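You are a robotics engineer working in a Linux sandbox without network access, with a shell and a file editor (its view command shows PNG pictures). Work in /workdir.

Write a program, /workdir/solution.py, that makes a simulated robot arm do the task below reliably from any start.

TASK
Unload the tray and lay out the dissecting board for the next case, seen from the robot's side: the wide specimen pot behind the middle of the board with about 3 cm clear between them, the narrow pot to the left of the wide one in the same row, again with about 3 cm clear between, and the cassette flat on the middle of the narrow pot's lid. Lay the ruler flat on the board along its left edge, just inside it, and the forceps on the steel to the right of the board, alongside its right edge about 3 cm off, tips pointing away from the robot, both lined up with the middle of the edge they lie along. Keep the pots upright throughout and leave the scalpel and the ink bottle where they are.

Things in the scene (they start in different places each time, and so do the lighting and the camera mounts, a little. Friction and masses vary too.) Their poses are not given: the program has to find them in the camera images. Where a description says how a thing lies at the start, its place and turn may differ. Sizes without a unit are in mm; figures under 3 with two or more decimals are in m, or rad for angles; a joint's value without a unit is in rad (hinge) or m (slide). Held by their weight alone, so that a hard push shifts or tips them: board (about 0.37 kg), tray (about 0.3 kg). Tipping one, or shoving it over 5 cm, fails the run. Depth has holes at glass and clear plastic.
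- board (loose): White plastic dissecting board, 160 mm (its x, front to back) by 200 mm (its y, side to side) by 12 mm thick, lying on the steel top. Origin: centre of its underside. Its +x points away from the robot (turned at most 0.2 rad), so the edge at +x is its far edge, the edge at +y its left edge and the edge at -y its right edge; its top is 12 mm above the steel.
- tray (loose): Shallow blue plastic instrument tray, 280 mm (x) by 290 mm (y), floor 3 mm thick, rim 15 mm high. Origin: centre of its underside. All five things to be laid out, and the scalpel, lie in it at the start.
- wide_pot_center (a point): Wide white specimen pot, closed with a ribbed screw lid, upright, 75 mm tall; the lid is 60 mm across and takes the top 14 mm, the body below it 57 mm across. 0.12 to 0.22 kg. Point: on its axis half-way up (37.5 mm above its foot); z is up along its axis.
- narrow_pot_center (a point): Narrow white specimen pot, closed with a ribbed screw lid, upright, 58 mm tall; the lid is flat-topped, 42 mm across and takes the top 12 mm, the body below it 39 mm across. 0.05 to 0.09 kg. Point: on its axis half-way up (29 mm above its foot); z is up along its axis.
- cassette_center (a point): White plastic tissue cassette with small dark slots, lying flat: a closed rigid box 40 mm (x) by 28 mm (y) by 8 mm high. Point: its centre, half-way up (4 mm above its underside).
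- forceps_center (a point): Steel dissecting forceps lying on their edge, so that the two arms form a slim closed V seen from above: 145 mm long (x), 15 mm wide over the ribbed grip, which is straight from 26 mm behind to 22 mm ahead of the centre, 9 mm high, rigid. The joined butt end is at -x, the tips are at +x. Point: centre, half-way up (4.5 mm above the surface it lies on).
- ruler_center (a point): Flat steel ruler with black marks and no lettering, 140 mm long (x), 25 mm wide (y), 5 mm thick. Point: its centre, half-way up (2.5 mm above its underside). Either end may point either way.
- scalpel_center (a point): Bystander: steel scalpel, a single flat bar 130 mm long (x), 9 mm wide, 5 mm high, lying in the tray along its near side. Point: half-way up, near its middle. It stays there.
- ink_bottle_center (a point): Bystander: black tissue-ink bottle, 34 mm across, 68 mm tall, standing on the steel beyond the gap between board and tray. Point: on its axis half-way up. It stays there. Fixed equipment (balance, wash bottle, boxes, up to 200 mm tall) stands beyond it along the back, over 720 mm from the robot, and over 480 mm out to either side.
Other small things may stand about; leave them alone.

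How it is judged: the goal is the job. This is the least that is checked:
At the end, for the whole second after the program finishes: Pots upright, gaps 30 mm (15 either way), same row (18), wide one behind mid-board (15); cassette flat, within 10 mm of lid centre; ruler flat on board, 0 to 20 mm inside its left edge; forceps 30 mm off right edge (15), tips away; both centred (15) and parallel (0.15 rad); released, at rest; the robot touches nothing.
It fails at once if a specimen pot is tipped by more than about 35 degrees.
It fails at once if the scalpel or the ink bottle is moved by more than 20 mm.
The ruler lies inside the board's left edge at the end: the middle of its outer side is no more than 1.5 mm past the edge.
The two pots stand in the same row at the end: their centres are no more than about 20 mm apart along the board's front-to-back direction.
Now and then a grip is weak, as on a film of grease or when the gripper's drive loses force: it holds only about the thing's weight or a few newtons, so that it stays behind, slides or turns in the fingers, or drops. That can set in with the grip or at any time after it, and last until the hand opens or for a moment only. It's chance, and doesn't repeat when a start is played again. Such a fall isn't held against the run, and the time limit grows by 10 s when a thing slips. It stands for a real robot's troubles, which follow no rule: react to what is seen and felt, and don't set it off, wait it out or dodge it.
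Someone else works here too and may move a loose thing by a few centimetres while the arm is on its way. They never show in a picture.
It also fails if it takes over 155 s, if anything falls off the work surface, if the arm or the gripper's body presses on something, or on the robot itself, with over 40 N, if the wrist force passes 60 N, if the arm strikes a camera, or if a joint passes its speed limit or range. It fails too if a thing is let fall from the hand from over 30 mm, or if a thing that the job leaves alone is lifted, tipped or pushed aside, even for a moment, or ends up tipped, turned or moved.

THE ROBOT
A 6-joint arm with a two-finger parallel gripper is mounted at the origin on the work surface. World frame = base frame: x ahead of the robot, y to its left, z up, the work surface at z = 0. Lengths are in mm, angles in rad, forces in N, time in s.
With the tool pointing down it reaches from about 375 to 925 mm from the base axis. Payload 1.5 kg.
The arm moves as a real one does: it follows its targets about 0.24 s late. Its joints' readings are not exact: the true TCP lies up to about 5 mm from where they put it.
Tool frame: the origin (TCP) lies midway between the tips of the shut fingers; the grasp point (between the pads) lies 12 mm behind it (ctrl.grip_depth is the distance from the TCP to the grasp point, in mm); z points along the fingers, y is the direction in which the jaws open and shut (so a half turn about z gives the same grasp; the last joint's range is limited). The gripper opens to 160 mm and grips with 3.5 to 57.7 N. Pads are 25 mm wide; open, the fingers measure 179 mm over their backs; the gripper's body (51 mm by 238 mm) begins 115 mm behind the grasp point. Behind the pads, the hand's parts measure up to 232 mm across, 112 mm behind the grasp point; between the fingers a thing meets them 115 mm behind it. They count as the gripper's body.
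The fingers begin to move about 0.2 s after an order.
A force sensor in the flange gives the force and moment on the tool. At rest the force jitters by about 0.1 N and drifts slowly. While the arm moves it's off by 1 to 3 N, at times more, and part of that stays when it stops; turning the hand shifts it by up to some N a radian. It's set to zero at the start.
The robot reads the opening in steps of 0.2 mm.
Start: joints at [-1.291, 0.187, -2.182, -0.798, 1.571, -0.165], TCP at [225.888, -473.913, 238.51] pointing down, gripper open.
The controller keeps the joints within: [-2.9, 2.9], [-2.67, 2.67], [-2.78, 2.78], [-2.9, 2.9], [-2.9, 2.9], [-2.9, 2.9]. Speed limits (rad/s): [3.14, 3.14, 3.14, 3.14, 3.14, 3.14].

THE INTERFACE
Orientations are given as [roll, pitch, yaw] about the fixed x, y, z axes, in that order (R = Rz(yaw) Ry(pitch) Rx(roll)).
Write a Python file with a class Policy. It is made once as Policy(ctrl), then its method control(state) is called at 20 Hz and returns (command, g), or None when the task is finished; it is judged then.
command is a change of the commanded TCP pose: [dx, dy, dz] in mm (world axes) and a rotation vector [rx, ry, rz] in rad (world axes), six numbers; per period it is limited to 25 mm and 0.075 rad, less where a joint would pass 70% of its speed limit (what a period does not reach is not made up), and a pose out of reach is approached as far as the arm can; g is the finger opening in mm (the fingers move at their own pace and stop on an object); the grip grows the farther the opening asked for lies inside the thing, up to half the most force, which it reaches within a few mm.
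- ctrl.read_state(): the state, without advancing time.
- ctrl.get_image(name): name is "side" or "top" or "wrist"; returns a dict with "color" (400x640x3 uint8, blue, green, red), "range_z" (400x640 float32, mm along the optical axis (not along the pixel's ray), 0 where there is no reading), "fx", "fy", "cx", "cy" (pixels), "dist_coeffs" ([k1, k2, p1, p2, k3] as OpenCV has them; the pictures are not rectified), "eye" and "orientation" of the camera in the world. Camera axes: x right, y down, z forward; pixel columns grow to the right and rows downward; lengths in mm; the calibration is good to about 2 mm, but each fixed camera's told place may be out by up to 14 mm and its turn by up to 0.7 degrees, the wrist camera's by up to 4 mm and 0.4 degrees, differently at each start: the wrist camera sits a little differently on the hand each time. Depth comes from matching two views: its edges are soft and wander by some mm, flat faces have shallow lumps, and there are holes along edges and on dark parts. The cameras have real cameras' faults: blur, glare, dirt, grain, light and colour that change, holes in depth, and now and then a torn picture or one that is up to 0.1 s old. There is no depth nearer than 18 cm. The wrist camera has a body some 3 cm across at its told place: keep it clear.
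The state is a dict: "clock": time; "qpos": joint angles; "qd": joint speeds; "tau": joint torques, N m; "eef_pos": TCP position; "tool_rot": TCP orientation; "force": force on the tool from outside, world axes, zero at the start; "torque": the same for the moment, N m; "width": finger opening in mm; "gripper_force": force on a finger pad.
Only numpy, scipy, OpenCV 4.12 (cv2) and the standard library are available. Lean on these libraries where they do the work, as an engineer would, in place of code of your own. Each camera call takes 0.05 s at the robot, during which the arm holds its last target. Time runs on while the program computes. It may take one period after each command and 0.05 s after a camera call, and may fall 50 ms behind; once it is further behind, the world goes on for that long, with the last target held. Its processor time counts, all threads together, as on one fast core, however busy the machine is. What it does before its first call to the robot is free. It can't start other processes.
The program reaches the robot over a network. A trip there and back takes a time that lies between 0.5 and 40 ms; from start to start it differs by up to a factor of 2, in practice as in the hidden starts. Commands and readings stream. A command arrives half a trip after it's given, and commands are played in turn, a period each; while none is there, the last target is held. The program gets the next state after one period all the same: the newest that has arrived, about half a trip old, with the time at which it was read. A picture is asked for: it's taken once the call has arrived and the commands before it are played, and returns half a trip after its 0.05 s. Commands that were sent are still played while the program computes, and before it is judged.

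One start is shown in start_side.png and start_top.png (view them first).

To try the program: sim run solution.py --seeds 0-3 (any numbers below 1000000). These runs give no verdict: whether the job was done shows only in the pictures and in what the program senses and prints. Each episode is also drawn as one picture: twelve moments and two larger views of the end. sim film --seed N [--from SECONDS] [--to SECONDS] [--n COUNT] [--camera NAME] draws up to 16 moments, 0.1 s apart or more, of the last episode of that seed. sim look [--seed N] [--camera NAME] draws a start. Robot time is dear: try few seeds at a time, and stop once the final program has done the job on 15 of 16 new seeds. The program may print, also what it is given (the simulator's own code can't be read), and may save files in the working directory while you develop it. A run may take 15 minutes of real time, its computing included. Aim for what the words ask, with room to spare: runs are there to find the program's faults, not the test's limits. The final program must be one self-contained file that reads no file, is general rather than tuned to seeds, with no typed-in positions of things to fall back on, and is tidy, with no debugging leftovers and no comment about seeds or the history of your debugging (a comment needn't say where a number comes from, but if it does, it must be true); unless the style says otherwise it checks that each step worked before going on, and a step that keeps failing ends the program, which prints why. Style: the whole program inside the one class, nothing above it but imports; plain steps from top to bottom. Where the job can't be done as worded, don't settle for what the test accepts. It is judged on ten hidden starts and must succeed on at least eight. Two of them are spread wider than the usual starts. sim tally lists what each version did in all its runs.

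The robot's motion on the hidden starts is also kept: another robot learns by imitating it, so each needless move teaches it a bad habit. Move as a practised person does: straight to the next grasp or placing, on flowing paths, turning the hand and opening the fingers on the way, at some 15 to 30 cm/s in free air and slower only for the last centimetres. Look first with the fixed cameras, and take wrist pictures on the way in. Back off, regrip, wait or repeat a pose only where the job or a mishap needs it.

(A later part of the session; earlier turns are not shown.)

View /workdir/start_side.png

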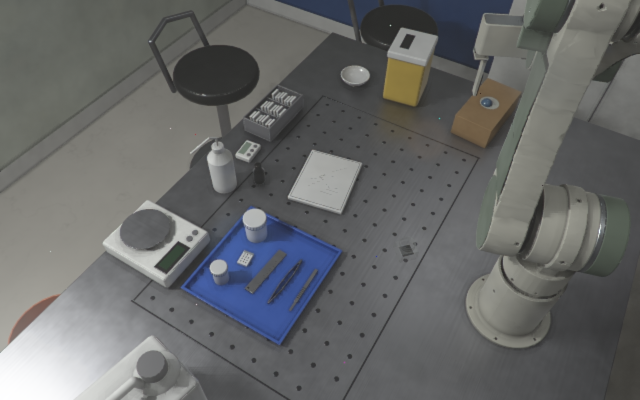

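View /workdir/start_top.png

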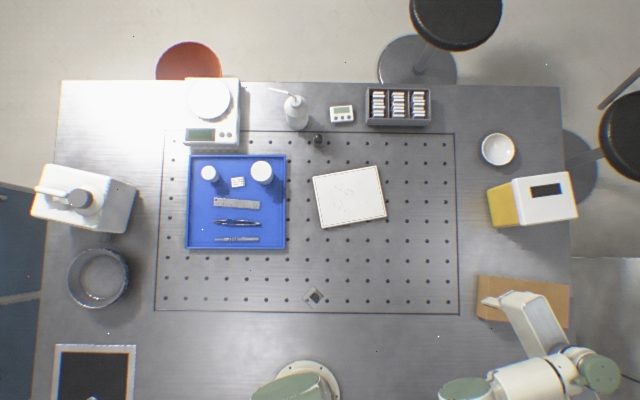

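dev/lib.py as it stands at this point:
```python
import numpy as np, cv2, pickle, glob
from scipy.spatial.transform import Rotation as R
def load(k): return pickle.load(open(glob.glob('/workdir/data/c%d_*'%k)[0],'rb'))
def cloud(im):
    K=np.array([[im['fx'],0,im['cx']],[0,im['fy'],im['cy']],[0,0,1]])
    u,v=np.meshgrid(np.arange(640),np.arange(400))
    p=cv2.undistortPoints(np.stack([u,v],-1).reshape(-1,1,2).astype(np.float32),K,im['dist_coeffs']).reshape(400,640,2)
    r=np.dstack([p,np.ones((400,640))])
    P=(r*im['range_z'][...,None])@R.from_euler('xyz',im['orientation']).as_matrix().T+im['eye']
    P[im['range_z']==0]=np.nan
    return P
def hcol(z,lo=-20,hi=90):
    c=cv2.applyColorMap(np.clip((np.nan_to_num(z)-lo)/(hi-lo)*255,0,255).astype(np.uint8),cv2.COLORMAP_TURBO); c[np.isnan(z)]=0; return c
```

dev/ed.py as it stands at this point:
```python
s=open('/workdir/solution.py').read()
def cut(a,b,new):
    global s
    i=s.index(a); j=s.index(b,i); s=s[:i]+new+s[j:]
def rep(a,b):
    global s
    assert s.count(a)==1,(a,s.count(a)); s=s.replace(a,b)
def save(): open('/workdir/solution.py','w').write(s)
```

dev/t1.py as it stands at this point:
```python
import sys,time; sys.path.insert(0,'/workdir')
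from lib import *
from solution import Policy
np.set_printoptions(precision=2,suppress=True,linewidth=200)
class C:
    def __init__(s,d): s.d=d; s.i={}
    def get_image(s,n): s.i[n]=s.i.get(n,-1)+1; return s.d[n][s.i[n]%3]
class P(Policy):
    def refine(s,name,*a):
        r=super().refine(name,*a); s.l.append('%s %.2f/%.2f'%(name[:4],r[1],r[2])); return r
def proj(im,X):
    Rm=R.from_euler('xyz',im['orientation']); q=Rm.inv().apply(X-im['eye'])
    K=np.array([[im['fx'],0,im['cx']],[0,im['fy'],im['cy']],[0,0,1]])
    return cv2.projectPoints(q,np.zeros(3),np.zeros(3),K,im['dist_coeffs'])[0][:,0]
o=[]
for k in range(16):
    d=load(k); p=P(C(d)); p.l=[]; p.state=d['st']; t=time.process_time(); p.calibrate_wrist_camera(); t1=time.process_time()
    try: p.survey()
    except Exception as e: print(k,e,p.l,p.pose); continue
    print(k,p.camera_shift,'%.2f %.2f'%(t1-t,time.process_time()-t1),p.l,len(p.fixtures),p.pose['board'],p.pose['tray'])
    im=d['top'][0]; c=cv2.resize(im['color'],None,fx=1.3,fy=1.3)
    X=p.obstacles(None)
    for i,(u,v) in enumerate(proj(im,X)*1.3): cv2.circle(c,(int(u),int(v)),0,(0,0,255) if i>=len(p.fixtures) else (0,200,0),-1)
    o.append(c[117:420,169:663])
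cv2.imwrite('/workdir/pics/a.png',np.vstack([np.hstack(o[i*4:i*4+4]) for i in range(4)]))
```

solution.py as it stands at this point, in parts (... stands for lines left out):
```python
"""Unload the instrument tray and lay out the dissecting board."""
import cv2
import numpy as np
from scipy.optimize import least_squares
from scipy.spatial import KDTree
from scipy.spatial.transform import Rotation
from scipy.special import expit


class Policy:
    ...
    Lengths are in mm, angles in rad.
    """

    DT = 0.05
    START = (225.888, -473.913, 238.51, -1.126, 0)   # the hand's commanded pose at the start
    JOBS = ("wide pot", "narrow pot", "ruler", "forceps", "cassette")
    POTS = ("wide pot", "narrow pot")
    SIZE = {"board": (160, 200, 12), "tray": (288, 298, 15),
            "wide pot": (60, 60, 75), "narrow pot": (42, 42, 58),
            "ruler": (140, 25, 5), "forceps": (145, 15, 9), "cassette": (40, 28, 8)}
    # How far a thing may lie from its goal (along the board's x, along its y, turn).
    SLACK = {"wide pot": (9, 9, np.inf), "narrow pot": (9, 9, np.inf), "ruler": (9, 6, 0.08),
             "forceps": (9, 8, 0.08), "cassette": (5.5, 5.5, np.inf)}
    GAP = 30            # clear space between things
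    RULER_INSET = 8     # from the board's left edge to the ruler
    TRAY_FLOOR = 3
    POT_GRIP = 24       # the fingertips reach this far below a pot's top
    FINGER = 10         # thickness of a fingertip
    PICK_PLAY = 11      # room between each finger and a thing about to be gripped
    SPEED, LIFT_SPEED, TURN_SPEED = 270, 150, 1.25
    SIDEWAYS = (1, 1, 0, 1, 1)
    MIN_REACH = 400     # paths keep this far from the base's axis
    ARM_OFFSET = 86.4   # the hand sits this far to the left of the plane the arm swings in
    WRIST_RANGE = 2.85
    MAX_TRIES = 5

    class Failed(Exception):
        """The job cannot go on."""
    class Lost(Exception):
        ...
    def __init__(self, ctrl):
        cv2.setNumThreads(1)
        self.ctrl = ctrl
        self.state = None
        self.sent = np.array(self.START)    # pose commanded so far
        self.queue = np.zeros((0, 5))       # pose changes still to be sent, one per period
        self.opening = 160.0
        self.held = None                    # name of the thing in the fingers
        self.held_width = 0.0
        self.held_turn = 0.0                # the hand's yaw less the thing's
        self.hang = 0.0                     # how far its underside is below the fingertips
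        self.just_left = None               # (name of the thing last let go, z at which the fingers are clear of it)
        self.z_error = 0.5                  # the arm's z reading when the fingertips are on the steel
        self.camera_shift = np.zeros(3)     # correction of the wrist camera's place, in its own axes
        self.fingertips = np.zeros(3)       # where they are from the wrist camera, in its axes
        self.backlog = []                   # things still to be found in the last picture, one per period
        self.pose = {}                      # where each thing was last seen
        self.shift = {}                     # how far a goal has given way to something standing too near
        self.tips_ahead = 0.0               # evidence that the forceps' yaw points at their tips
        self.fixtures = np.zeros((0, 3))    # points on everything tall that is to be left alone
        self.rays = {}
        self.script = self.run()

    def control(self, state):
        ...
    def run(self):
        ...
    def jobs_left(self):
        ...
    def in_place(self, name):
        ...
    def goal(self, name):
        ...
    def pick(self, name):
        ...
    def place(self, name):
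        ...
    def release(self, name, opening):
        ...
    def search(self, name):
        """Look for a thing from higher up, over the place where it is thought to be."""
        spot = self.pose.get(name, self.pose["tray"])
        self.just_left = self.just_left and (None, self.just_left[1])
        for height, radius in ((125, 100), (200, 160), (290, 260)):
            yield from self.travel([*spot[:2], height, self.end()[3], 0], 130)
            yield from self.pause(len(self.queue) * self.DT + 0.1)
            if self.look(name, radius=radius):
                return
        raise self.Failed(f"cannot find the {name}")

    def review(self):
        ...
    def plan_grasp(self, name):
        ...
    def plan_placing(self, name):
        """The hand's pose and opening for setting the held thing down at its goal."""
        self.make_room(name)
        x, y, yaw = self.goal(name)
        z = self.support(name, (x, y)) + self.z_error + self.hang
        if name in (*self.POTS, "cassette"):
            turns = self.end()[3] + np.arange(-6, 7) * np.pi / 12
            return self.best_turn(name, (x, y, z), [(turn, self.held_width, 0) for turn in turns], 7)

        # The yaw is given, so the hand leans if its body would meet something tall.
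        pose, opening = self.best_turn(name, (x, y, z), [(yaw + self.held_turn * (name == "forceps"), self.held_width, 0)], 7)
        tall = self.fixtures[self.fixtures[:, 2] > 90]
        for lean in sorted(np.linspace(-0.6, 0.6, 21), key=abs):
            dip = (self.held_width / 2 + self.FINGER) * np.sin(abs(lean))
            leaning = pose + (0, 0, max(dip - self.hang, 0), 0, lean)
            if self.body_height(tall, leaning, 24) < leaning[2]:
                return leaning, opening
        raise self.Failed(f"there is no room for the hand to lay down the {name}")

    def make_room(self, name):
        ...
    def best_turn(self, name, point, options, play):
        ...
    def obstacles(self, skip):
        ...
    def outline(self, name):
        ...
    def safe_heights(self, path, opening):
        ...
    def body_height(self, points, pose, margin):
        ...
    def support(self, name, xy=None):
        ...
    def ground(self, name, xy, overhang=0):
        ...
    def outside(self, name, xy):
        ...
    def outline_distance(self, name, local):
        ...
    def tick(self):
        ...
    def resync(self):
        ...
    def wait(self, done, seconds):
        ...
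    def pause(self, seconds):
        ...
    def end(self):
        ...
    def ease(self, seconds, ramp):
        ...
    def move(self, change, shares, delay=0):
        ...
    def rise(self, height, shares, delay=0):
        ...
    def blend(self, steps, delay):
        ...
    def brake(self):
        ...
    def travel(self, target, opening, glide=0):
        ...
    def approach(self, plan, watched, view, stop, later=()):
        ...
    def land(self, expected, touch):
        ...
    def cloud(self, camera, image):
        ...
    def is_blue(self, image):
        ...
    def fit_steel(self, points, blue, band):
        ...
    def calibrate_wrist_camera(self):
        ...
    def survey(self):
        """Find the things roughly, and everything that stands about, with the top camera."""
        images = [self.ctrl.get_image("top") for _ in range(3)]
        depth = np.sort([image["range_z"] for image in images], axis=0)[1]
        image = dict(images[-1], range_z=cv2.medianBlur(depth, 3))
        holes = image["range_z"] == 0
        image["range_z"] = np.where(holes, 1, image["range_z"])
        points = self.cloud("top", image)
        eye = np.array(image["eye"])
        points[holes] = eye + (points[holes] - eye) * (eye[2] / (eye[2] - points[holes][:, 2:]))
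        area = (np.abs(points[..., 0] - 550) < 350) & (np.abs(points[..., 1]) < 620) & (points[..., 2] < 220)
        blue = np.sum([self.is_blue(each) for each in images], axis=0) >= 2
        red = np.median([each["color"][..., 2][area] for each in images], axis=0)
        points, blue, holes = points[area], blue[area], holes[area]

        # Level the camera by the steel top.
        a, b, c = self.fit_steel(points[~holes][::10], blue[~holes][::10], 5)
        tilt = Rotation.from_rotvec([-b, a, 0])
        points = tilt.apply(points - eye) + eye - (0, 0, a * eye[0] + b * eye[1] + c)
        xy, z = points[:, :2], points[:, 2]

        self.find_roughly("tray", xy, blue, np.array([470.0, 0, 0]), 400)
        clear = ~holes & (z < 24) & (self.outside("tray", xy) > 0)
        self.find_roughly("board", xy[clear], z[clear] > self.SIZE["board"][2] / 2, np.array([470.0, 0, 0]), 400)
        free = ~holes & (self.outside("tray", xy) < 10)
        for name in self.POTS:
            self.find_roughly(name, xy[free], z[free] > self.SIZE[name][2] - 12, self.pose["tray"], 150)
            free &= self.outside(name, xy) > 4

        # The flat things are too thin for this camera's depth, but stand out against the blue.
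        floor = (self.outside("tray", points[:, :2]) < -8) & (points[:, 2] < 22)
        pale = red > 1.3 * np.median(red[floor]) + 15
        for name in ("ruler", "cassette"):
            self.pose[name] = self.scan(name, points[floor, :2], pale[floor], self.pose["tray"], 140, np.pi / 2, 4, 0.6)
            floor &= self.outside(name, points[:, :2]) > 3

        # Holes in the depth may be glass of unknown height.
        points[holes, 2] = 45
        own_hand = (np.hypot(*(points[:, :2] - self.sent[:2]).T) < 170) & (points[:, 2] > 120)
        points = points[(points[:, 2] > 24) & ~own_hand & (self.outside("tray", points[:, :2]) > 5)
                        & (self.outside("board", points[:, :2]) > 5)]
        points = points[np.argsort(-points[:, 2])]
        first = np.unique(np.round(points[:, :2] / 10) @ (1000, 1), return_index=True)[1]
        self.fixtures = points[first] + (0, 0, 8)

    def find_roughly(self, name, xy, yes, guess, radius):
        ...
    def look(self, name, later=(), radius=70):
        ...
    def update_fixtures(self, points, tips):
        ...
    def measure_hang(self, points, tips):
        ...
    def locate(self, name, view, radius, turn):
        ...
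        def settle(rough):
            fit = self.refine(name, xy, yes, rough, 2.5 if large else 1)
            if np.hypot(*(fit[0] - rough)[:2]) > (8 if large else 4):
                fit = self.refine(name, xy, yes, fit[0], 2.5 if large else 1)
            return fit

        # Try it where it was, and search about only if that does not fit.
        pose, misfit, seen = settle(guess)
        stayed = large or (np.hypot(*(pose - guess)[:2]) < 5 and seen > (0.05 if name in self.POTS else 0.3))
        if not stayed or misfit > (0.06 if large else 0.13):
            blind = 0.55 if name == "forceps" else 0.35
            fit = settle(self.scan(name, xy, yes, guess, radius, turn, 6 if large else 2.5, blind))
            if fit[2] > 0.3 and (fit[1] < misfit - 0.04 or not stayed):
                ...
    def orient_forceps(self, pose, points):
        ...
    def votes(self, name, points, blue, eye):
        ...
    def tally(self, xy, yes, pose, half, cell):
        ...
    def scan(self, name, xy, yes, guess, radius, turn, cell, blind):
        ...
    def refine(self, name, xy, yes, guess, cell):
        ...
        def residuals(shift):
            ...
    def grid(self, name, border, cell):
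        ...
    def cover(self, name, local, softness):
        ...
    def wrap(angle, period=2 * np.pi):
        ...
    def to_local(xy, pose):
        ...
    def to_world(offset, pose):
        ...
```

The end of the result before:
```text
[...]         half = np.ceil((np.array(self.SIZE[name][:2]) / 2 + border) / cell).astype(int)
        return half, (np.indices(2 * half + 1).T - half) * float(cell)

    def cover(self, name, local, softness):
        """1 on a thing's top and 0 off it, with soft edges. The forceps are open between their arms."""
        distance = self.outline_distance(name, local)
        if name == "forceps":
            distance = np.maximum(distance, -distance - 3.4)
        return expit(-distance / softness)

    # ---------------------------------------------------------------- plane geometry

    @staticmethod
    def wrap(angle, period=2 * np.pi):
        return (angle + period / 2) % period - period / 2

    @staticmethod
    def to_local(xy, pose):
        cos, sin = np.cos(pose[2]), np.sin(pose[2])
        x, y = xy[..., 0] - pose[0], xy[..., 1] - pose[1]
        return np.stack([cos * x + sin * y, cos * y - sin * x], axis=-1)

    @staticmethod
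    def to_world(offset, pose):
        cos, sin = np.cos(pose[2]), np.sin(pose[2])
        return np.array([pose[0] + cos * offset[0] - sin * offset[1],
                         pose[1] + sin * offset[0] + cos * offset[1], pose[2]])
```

```bash
cd /workdir/dev; cat > t11.py <<'E'
import sys; sys.path.insert(0,'/workdir')
from lib import *
from solution import Policy
class C:
    def __init__(s,d): s.d=d; s.i={}
    def get_image(s,n): s.i[n]=s.i.get(n,-1)+1; return s.d[n][s.i[n]%3]
o=[]
for k in range(16):
    d=load(k); p=Policy(C(d)); p.survey(); im=np.full((330,480,3),255,np.uint8); f=lambda x,y:(int(240-(y-50)*1.2),int(330-(x-630)*1.2))
    col=hcol(p.fixtures[:,2:3],0,220)[:,0]
    for (x,y,z),c in zip(p.fixtures,col): cv2.circle(im,f(x,y),4,c.tolist(),-1)
    X=cloud(d['side'][0]).reshape(-1,3); X=X[X[:,2]>110]
    for x,y,z in X: cv2.circle(im,f(x,y),1,(0,0,0),-1)
    cv2.line(im,f(720,300),f(720,-200),(0,0,0)); cv2.rectangle(im,(0,0),(479,329),0); o.append(im)
cv2.imwrite('/workdir/pics/a.png',np.vstack([np.hstack(o[i*4:i*4+4]) for i in range(4)]))
E
python3 t11.py
```

View /workdir/pics/a.png

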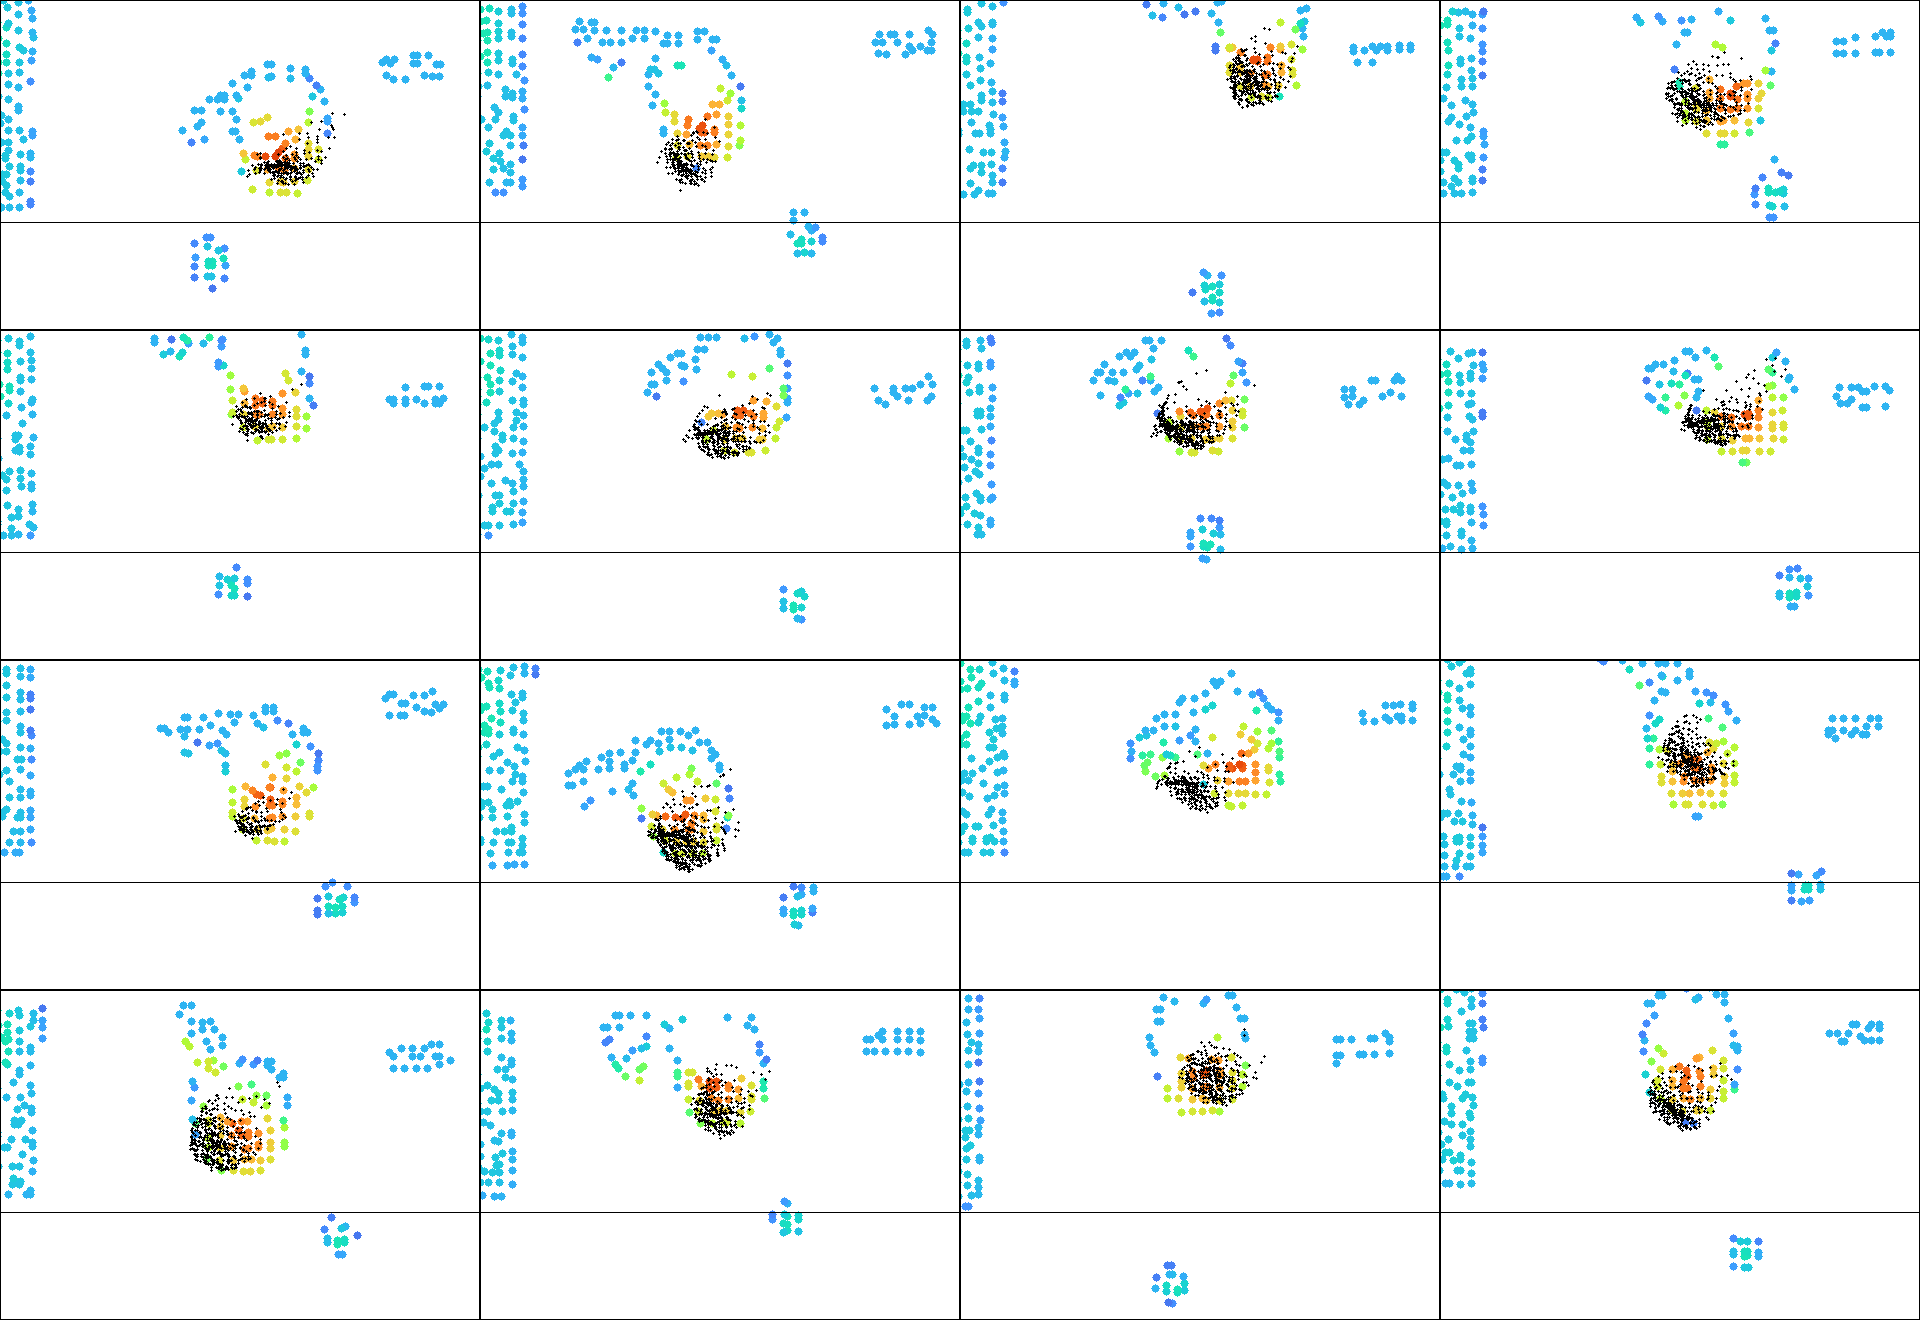

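```bash
cd /workdir/dev; python3 - <<'E'
from ed import *
rep("from scipy.optimize","from scipy import ndimage\nfrom scipy.optimize")
cut('''        depth = np.sort(''','''        area = (''','''        depth = cv2.medianBlur(np.median([image["range_z"] for image in images], axis=0), 3)

        # A hole in the depth (a spout, a dark cap) is taken to be as high as what it borders.
        holes = depth == 0
        labels, count = ndimage.label(holes)
        nearest = ndimage.minimum_filter(np.where(holes, np.inf, depth), 7)
        depth[holes] = ndimage.minimum(nearest[holes], labels[holes], np.arange(1, count + 1))[labels[holes] - 1]
        points, eye = self.cloud("top", dict(images[-1], range_z=depth)), np.array(images[-1]["eye"])
''')
rep('''        # Holes in the depth may be glass of unknown height.
        points[holes, 2] = 45
''','''        # The rest is to be left alone. A hole on the bare steel may be glass.
        points[holes, 2] = np.maximum(z[holes], 45)
''')
rep('''floor = (self.outside("tray", points[:, :2]) < -8) & (points[:, 2] < 22)''','''floor = (self.outside("tray", xy) < -8) & (z < 22)''')
rep("self.scan(name, points[floor, :2], pale","self.scan(name, xy[floor], pale")
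rep("floor &= self.outside(name, points[:, :2]) > 3","floor &= self.outside(name, xy) > 3")
cut("        own_hand =","        points = points[np.argsort",'''        own_hand = (np.hypot(*(xy - self.sent[:2]).T) < 170) & (z > 120)
        points = points[(points[:, 2] > 24) & ~own_hand
                        & (self.outside("tray", xy) > 5) & (self.outside("board", xy) > 5)]
''')
rep('''        self.find_roughly("tray", xy, blue, np.array([470.0, 0, 0]), 400)
''','''        middle = np.array([*np.median(xy, axis=0), 0])
        self.find_roughly("tray", xy, blue, middle, 420)
''')
rep("/ 2, np.array([470.0, 0, 0]), 400)","/ 2, middle, 420)")
rep("(fit[1] < misfit - 0.04 or not stayed)","(seen < 0.3 or fit[1] < misfit + (-0.04 if stayed else 0.04))")
cut('''        pose, opening = self.best_turn(name, (x, y, z), [(yaw +''','''        raise self.Failed(f"there is no room''','''        turn = yaw + (self.held_turn if name == "forceps" else 0)
        pose, opening = self.best_turn(name, (x, y, z), [(turn, self.held_width, 0)], 7)
        tall = self.fixtures[self.fixtures[:, 2] > 90]
        for margin in (24, 10):
            for lean in sorted(np.arange(-10, 11) * 0.06, key=abs):
                dip = (self.held_width / 2 + self.FINGER) * np.sin(abs(lean))
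                leaning = pose + (0, 0, max(dip - self.hang, 0), 0, lean)
                if self.body_height(tall, leaning, margin) < leaning[2]:
                    return leaning, opening
''')
rep('''"tray": (288, 298, 15),
''','''"tray": (288, 298, 15),       # the tray over its rim
''')
rep("    SIDEWAYS = (1, 1, 0, 1, 1)\n","    SIDEWAYS = (1, 1, 0, 1, 1)          # every part of the hand's pose but z\n")
rep("SPEED, LIFT_SPEED, TURN_SPEED = 270, 150, 1.25\n","SPEED, LIFT_SPEED = 270, 150        # mm/s\n    TURN_SPEED = 1.25                   # rad/s\n")
rep("        self.rays = {}\n","        self.rays = {}                      # each camera's lines of sight\n")
rep('''        self.just_left = self.just_left and (None, self.just_left[1])
''','''        if self.just_left:
            self.just_left = (None, self.just_left[1])      # rise clear as usual, but skip the passing check
''')
rep('''        raise self.Failed(f"cannot find the {name}")''','''        raise self.Failed(f"cannot find the {name}" + (" standing upright" if name in self.POTS else ""))''')
rep("(name of the thing last let go, z at which the fingers are clear of it)","(the thing last let go, z at which the fingers are clear of it)")
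save()
E
python3 t11.py; python3 t1.py | cut -c1-190; python3 - <<'E'
import cv2
E
python3 t11.py; awk 'length>120' ../solution.py; sed -n 290,590p ../solution.py
```

View /workdir/pics/a.png

```text
0 [ 3.69 -1.19 -0.26] 0.03 0.38 ['tray 0.14/0.98', 'boar 0.01/1.00', 'wide 0.03/1.00', 'narr 0.09/0.98'] 1252 [ 402.27 -298.15    0.19] [439.42 327.92  -0.03]
1 [ 0.02 -1.83 -0.4 ] 0.03 0.37 ['tray 0.16/0.99', 'boar 0.01/1.00', 'wide 0.03/1.00', 'narr 0.01/0.98'] 1168 [451.17 128.92  -0.21] [ 438.47 -281.55    0.06]
2 [0.84 0.99 0.22] 0.03 0.41 ['tray 0.21/0.99', 'boar 0.01/1.00', 'wide 0.02/1.00', 'narr 0.06/0.99'] 1225 [ 366.42 -289.73    0.03] [385.25 288.62  -0.1 ]
3 [ 0.36 -1.75 -0.39] 0.03 0.40 ['tray 0.16/0.99', 'boar 0.00/1.00', 'wide 0.02/0.99', 'narr 0.04/0.98'] 1164 [516.6  282.98  -0.17] [ 525.66 -239.2    -0.14]
4 [0.77 1.47 0.32] 0.03 0.40 ['tray 0.16/0.99', 'boar 0.01/1.00', 'wide 0.04/0.94', 'narr 0.06/1.00'] 1210 [573.97 187.26  -0.16] [ 567.85 -123.2    -0.11]
5 [0.05 3.09 0.68] 0.03 0.39 ['tray 0.13/0.99', 'boar 0.01/1.00', 'wide 0.06/0.96', 'narr 0.11/1.00'] 1239 [ 387.98 -236.71   -0.11] [371.65 305.25  -0.15]
6 [-0.22  0.04  0.01] 0.03 0.39 ['tray 0.16/1.00', 'boar 0.01/1.00', 'wide 0.05/0.98', 'narr 0.06/1.00'] 1233 [473.35 140.14  -0.05] [ 463.8  -224.28   -0.05]
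7 [1.66 0.69 0.15] 0.03 0.39 ['tray 0.15/0.99', 'boar 0.01/1.00', 'wide 0.01/0.99', 'narr 0.03/0.99'] 1224 [ 403.06 -174.33   -0.09] [459.4  225.31   0.1 ]
8 [-0.74  0.86  0.19] 0.03 0.38 ['tray 0.20/0.99', 'boar 0.01/1.00', 'wide 0.04/1.00', 'narr 0.04/0.99'] 1183 [ 530.64 -289.32    0.1 ] [526.99 281.28   0.12]
9 [ 2.02 -0.31 -0.07] 0.03 0.39 ['tray 0.18/0.99', 'boar 0.01/1.00', 'wide 0.05/1.00', 'narr 0.11/1.00'] 1280 [450.08 238.83   0.12] [ 458.88 -278.37   -0.05]
10 [ 3.5  -1.51 -0.33] 0.04 0.39 ['tray 0.13/0.99', 'boar 0.01/1.00', 'wide 0.02/1.00', 'narr 0.18/1.00'] 1275 [524.77 236.84  -0.17] [ 531.99 -152.44    0.1 ]
11 [-0.36 -2.39 -0.53] 0.04 0.39 ['tray 0.20/0.98', 'boar 0.01/1.00', 'wide 0.09/0.98', 'narr 0.07/0.99'] 1406 [380.29 266.31  -0.18] [ 351.74 -309.26   -0.11]
12 [1.38 1.95 0.43] 0.04 0.42 ['tray 0.16/0.99', 'boar 0.01/1.00', 'wide 0.08/1.00', 'narr 0.10/0.98'] 1204 [ 512.88 -159.06   -0.11] [486.76 238.98  -0.12]
13 [-1.06  0.42  0.09] 0.04 0.41 ['tray 0.24/0.99', 'boar 0.00/1.00', 'wide 0.04/0.99', 'narr 0.21/0.95'] 1130 [544.75 -97.99  -0.1 ] [531.77 242.5   -0.15]
14 [-0.06 -1.03 -0.23] 0.04 0.42 ['tray 0.18/0.99', 'boar 0.01/1.00', 'wide 0.06/1.00', 'narr 0.03/1.00'] 1226 [ 571.28 -237.06    0.15] [533.35 289.47   0.08]
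15 [4.59 0.98 0.22] 0.04 0.39 ['tray 0.15/0.99', 'boar 0.01/1.00', 'wide 0.03/0.99', 'narr 0.09/0.92'] 1279 [540.36 312.59  -0.18] [ 532.58 -247.8    -0.04]
            cost += max(25 - body[above > 110].min(initial=99), 0) * 0.3
            ranked.append((cost + abs(yaw - self.end()[3]), yaw, width))
        if not ranked:
            raise self.Failed(f"the wrist cannot turn far enough for the {name}")
        _, yaw, width = min(ranked)
        return np.array([*point, yaw, 0]), width + 2 * play

    def obstacles(self, skip):
        """Points (x, y, top) on the fixtures and on the outlines of all things but one."""
        return np.vstack([self.fixtures, *(self.outline(name) for name in self.pose if name != skip)])

    def outline(self, name):
        length, width, height = self.SIZE[name]
        angle = np.linspace(0, 2 * np.pi, max(length, 48), endpoint=False)
        ring = np.column_stack([np.cos(angle), np.sin(angle)])
        if name not in self.POTS:
            ring /= np.abs(ring).max(axis=1, keepdims=True)
        xy = self.to_local(ring * (length / 2, width / 2), (0, 0, -self.pose[name][2])) + self.pose[name][:2]
        return np.column_stack([xy, np.full(len(xy), self.support(name) + height)])

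    def safe_heights(self, path, opening):
        """For each pose of a path, the lowest z at which the hand and its load clear everything."""
        points = self.obstacles(self.held)
        points = points[points[:, 2] > 21]
        fingers = max(self.opening, opening) / 2 + self.FINGER
        parts = [(12.5, fingers, 0), (90, 30, -175)]    # fingers and camera: half sizes, reach below the tips
        if self.held:
            length, width, height = self.SIZE[self.held]
            parts.append((length / 2, width / 2, max(self.hang, height - 7)))   # it may slide down
        heights = []
        for pose in path:
            along, across = np.abs(self.to_local(points[:, :2], pose[[0, 1, 3]])).T
            needs = [points[(along < a + 20) & (across < b + 20), 2].max(initial=17) + below for a, b, below in parts]
            heights.append(max(*needs, self.body_height(points, pose, 20)))
        return np.array(heights) + 11

    def body_height(self, points, pose, margin):
        """The lowest z at which the gripper's body, grown sideways by a margin, is above the points."""
        along, across = self.to_local(points[:, :2], pose[[0, 1, 3]]).T
        across = across - 124 * np.sin(pose[4])
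        under = (np.abs(along) < 26 + margin) & (np.abs(across) < 119 * np.cos(pose[4]) + margin)
        return (points[:, 2] + across * np.tan(pose[4]) - 120 * np.cos(pose[4]))[under].max(initial=-np.inf)

    def support(self, name, xy=None):
        """Height of the surface that a thing lies on, or would lie on at xy."""
        if name in ("board", "tray"):
            return 0.0
        return float(self.ground(name, np.array(self.pose[name][:2] if xy is None else xy)))

    def ground(self, name, xy, overhang=0):
        height = np.where(self.outside("tray", xy) < 0, self.TRAY_FLOOR, 0)
        height = np.where(self.outside("board", xy) < 0, self.SIZE["board"][2], height)
        if name == "cassette":
            lid = self.support("narrow pot") + self.SIZE["narrow pot"][2]
            height = np.where(self.outside("narrow pot", xy) < overhang, lid, height)
        return height

    def outside(self, name, xy):
        """How far points lie outside a thing's outline (negative inside)."""
        return self.outline_distance(name, self.to_local(xy, self.pose[name]))

    def outline_distance(self, name, local):
        length, width, _ = self.SIZE[name]
        x, y = local[..., 0], np.abs(local[..., 1])
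        if name in self.POTS:
            return np.hypot(x, y) - width / 2
        half = np.interp(x, (-length / 2, -24, 24, length / 2), (2.5, 8, 8, 2)) if name == "forceps" else width / 2
        return np.maximum(np.abs(x) - length / 2, y - half)

    # ---------------------------------------------------------------- moving

    def tick(self):
        """Send one period's command, and feel whether the load is still there."""
        step = self.queue[0] if len(self.queue) else np.zeros(5)
        self.queue = self.queue[1:]
        before, after = (Rotation.from_euler("xz", (-pose[4], pose[3])) for pose in (self.sent, self.sent + step))
        self.sent = self.sent + step
        yield np.concatenate([step[:3], (after * before.inv()).as_rotvec()]), float(self.opening)
        if self.backlog:
            self.locate(*self.backlog.pop(0))
        if self.held and self.state["width"] < self.held_width - 6:
            name, self.held, self.hang = self.held, None, 0.0
            print(f"The {name} slipped out of the fingers.")
            self.pose[name] = np.array([*self.state["eef_pos"][:2], self.state["tool_rot"][2] - self.held_turn])
            raise self.Lost(name)

    def resync(self):
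        """With the arm at rest: if it could not follow all commands, count on from where it is."""
        if np.linalg.norm(self.state["eef_pos"][:2] - self.sent[:2]) > 4:
            self.sent[:2] = self.state["eef_pos"][:2]

    def wait(self, done, seconds):
        for _ in range(round(seconds / self.DT)):
            if done():
                break
            yield from self.tick()

    def pause(self, seconds):
        yield from self.wait(lambda: False, seconds)

    def end(self):
        """The pose that the queued motion leads to."""
        return self.sent + self.queue.sum(axis=0)

    def ease(self, seconds, ramp):
        """Shares of a move for each period: steady for some seconds, with smooth ramps."""
        shares = np.convolve(np.ones(max(int(np.ceil(seconds / self.DT)), 1)), np.hanning(ramp + 2)[1:-1])
        return shares / shares.sum()

    def move(self, change, shares, delay=0):
        self.blend(np.outer(shares, change), delay)

    def rise(self, height, shares, delay=0):
        self.move([0, 0, height, 0, 0], shares, delay)

    def blend(self, steps, delay):
        """Add steps to the queued motion, so that moves overlap and flow into each other."""
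        self.queue = np.pad(self.queue, ((0, max(delay + len(steps) - len(self.queue), 0)), (0, 0)))
        self.queue[delay:delay + len(steps)] += steps

    def brake(self):
        self.queue = np.outer([0.8, 0.6, 0.4, 0.2], self.queue[:1].sum(axis=0))

    def travel(self, target, opening, glide=0):
        """Move to a pose in one arc, just high enough to clear what stands in the way.

        The arc curves on downwards by glide. Returns when only the way down is left in the queue.
        """
        start = self.end()
        change = np.array(target) - start
        seconds = max(np.hypot(*change[:2]) / self.SPEED, np.hypot(*change[3:]) / self.TURN_SPEED)
        share = np.cumsum(self.ease(seconds, 10 if seconds > 0.15 else 6))
        path = start + np.outer(share, change * self.SIDEWAYS)

        # Bow outwards where the straight line would pass too near the arm's base.
        reach = np.hypot(path[:, 0], path[:, 1])
        bow = 4 * share * (1 - share)
        lack = np.max((min(self.MIN_REACH, reach[0], reach[-1]) - reach) / np.maximum(bow, 0.3))
        path[:, :2] *= (1 + max(lack, 0) * bow / reach)[:, None]

        # Rise, and set off sideways as soon as that is safe.
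        safe = self.safe_heights(path, opening)
        last = max(target[2], safe[-1])
        top = max(safe.max(), last, start[2])
        if self.just_left or (self.held and start[2] < safe[0]):
            top = max(top, safe[0] + 14, start[2] + 40)
        if top > start[2]:
            self.rise(top - start[2], self.ease((top - start[2]) / self.LIFT_SPEED, 7))
        rising = len(self.queue)
        z = self.sent[2] + np.cumsum(np.pad(self.queue[:, 2], (0, len(path))))
        clear = safe[0] - 8
        safe *= share * seconds * self.SPEED > 2
        delay = next(k for k in range(rising + 1) if np.all(z[k:k + len(path)] > safe - 0.1))
        self.blend(np.diff(path, axis=0, prepend=[start]), delay)
        arrival = delay + len(path)

        # Come down as early and as gently as is safe.
        if top > last:
            safe = np.pad(safe, (delay, 0))
            for begin in range(max(rising - 3, 0), arrival + rising + 1):
                shares = self.ease(max((top - last) / self.LIFT_SPEED, (arrival - begin - 9) * self.DT), 7)
                z = top - (top - last) * np.cumsum(shares)
                if np.all(z[:len(safe[begin:])] > safe[begin:begin + len(z)] - 0.1):
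                    break
            self.rise(last - top, shares, begin)
        if glide:
            early = 7 if safe[-8:].max() < last - 8 else 4
            self.rise(-glide, self.ease(glide / 110, 7), max(len(self.queue) - early, rising))

        # The fingers keep still until they are clear, and the thing just let go is checked in passing.
        while arrival > 0 or self.just_left or not (self.held or self.opening == opening):
            if self.just_left and (self.state["eef_pos"][2] > self.just_left[1] or arrival < -20):
                name, self.just_left = self.just_left[0], None
                if name and not (self.look(name) and self.in_place(name)):
                    print(f"The {name} does not lie where it was put.")
                    raise self.Lost(name)
            if not (self.held or self.just_left) and (self.state["eef_pos"][2] > clear or arrival < -20):
                self.opening = opening
            arrival -= 1
            yield from self.tick()

    def approach(self, plan, watched, view, stop, later=()):
        """Travel to a little above the planned pose, and aim by wrist pictures on the way in.

        The hand comes in at the height view above that pose, and curves down to the height stop.
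        """
        seen = False
        for _ in range(self.MAX_TRIES):
            target, opening = plan()
            yield from self.travel(target + (0, 0, view, 0, 0), opening, view - stop)
            for delay in (0, 0.2):
                yield from self.pause(delay)
                found = self.look(watched, later)
                seen, later = seen or found, ()
                target, new_opening = plan()
                change = (target - self.end()) * self.SIDEWAYS
                miss = max(np.hypot(*change[:2]), 60 * np.hypot(*change[3:]), 2 * abs(new_opening - opening))
                if miss > 22:
                    break
                self.move(change, self.ease(0.1, 5))
                if found and miss < 4.5:
                    break
            if seen and miss <= 22:
                return
            self.brake()
            if not seen:
                yield from self.search(watched)
                seen = True
        raise self.Failed(f"cannot line the hand up with the {watched}")

    def land(self, expected, touch):
        """Go down to a height. With touch, feel for the surface there and stop without pressing."""
        drop = self.end()[2] - expected + (1.2 if touch else 0)
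        self.rise(-drop, self.ease(drop / 80, 6), max(len(self.queue) - 6, 0))
        forces = [self.state["force"][2]]
        for _ in range(100):
            yield from self.tick()
            z = self.state["eef_pos"][2]
            if self.state["force"][2] - np.median(forces) > (3 if z < expected + 6 else 9):
                break
            forces.append(self.state["force"][2])
            if len(self.queue):
                continue
            if z < expected - (2.5 if self.held else 7) or (not touch and z < expected + 2.5):
                return
            if touch and z < self.sent[2] + 1.8:
                self.rise(-0.4, [1])
        if touch and not self.held and abs(z - expected) < 3:
            self.z_error += z - expected
        self.queue = self.queue[:0]
        self.rise(z + 1.1 - self.sent[2], [0.7, 0.3])
        yield from self.pause(0.1)      # fingers that move while pressing would drag the tray or the board

    # ---------------------------------------------------------------- seeing

    def cloud(self, camera, image):
        """World points for a picture's pixels (rows x columns x 3); meaningless where there is no depth."""
        if camera not in self.rays:
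            matrix = np.array([[image["fx"], 0, image["cx"]], [0, image["fy"], image["cy"]], [0, 0, 1]])
            pixels = np.indices(image["range_z"].shape, np.float32)[::-1].reshape(2, -1).T
            flat = cv2.undistortPoints(pixels[:, None].copy(), matrix, np.array(image["dist_coeffs"]))
            self.rays[camera] = cv2.convertPointsToHomogeneous(flat).reshape(*image["range_z"].shape, 3)
        turn = Rotation.from_euler("xyz", image["orientation"]).as_matrix()
        eye = image["eye"] + (turn @ self.camera_shift if camera == "wrist" else 0)
        return cv2.transform(self.rays[camera] * image["range_z"][..., None], np.column_stack([turn, eye]))

    def is_blue(self, image):
        colour = cv2.blur(image["color"], (2, 2)).astype(np.float32)
        return colour[..., 0] > 1.4 * colour[..., 2] + 8

    def fit_steel(self, points, blue, band):
        """The plane z = a x + b y + c of the steel top, as (a, b, c)."""
        z = points[:, 2] - self.TRAY_FLOOR * blue
        terms = np.column_stack([points[:, :2], np.ones(len(points))])
        near = np.abs(z) < 35
        if near.sum() < 100:
            return None
        plane = np.array([0, 0, np.percentile(z[near], 30)])
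        for width in (2 * band, band, band):
            near = np.abs(z - terms @ plane) < width
            plane = np.linalg.lstsq(terms[near], z[near], rcond=None)[0]
        return plane

    def calibrate_wrist_camera(self):
        """Correct the wrist camera's place by where it sees the two open fingertips."""
        image = self.ctrl.get_image("wrist")
        hand = Rotation.from_euler("xyz", self.state["tool_rot"])
        points = self.cloud("wrist", image)[(image["range_z"] > 0) & (image["range_z"] < 240)]
        x, y, z = hand.inv().apply(points - self.state["eef_pos"]).T
        to_camera = Rotation.from_euler("xyz", image["orientation"]).inv()
        self.fingertips = to_camera.apply(self.state["eef_pos"] - image["eye"])
        inner, front = [], []
        for side in (-1, 1):
            finger = (np.abs(side * y - self.state["width"] / 2) < 15) & (np.abs(z + 15) < 8)
            pad = finger & (np.abs(x) < 7)
            if pad.sum() < 15:
                return
            inner.append(np.median(y[pad]))
            front.extend(x[finger & (side * (y - inner[-1]) > 2.5)])
        error = np.clip([np.median(front) - 12.5 if front else 0, np.mean(inner), 0], -6, 6)
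        self.camera_shift = -(to_camera * hand).apply(error)

    def survey(self):
        """Find the things roughly, and everything that stands about, with the top camera."""
        images = [self.ctrl.get_image("top") for _ in range(3)]
        depth = cv2.medianBlur(np.median([image["range_z"] for image in images], axis=0), 3)

        # A hole in the depth (a spout, a dark cap) is taken to be as high as what it borders.
        holes = depth == 0
        labels, count = ndimage.label(holes)
        nearest = ndimage.minimum_filter(np.where(holes, np.inf, depth), 7)
        depth[holes] = ndimage.minimum(nearest[holes], labels[holes], np.arange(1, count + 1))[labels[holes] - 1]
        points, eye = self.cloud("top", dict(images[-1], range_z=depth)), np.array(images[-1]["eye"])
        area = (np.abs(points[..., 0] - 550) < 350) & (np.abs(points[..., 1]) < 620) & (points[..., 2] < 220)
        blue = np.sum([self.is_blue(each) for each in images], axis=0) >= 2
        red = np.median([each["color"][..., 2][area] for each in images], axis=0)
        points, blue, holes = points[area], blue[area], holes[area]

        # Level the camera by the steel top.
        a, b, c = self.fit_steel(points[~holes][::10], blue[~holes][::10], 5)
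        tilt = Rotation.from_rotvec([-b, a, 0])
```

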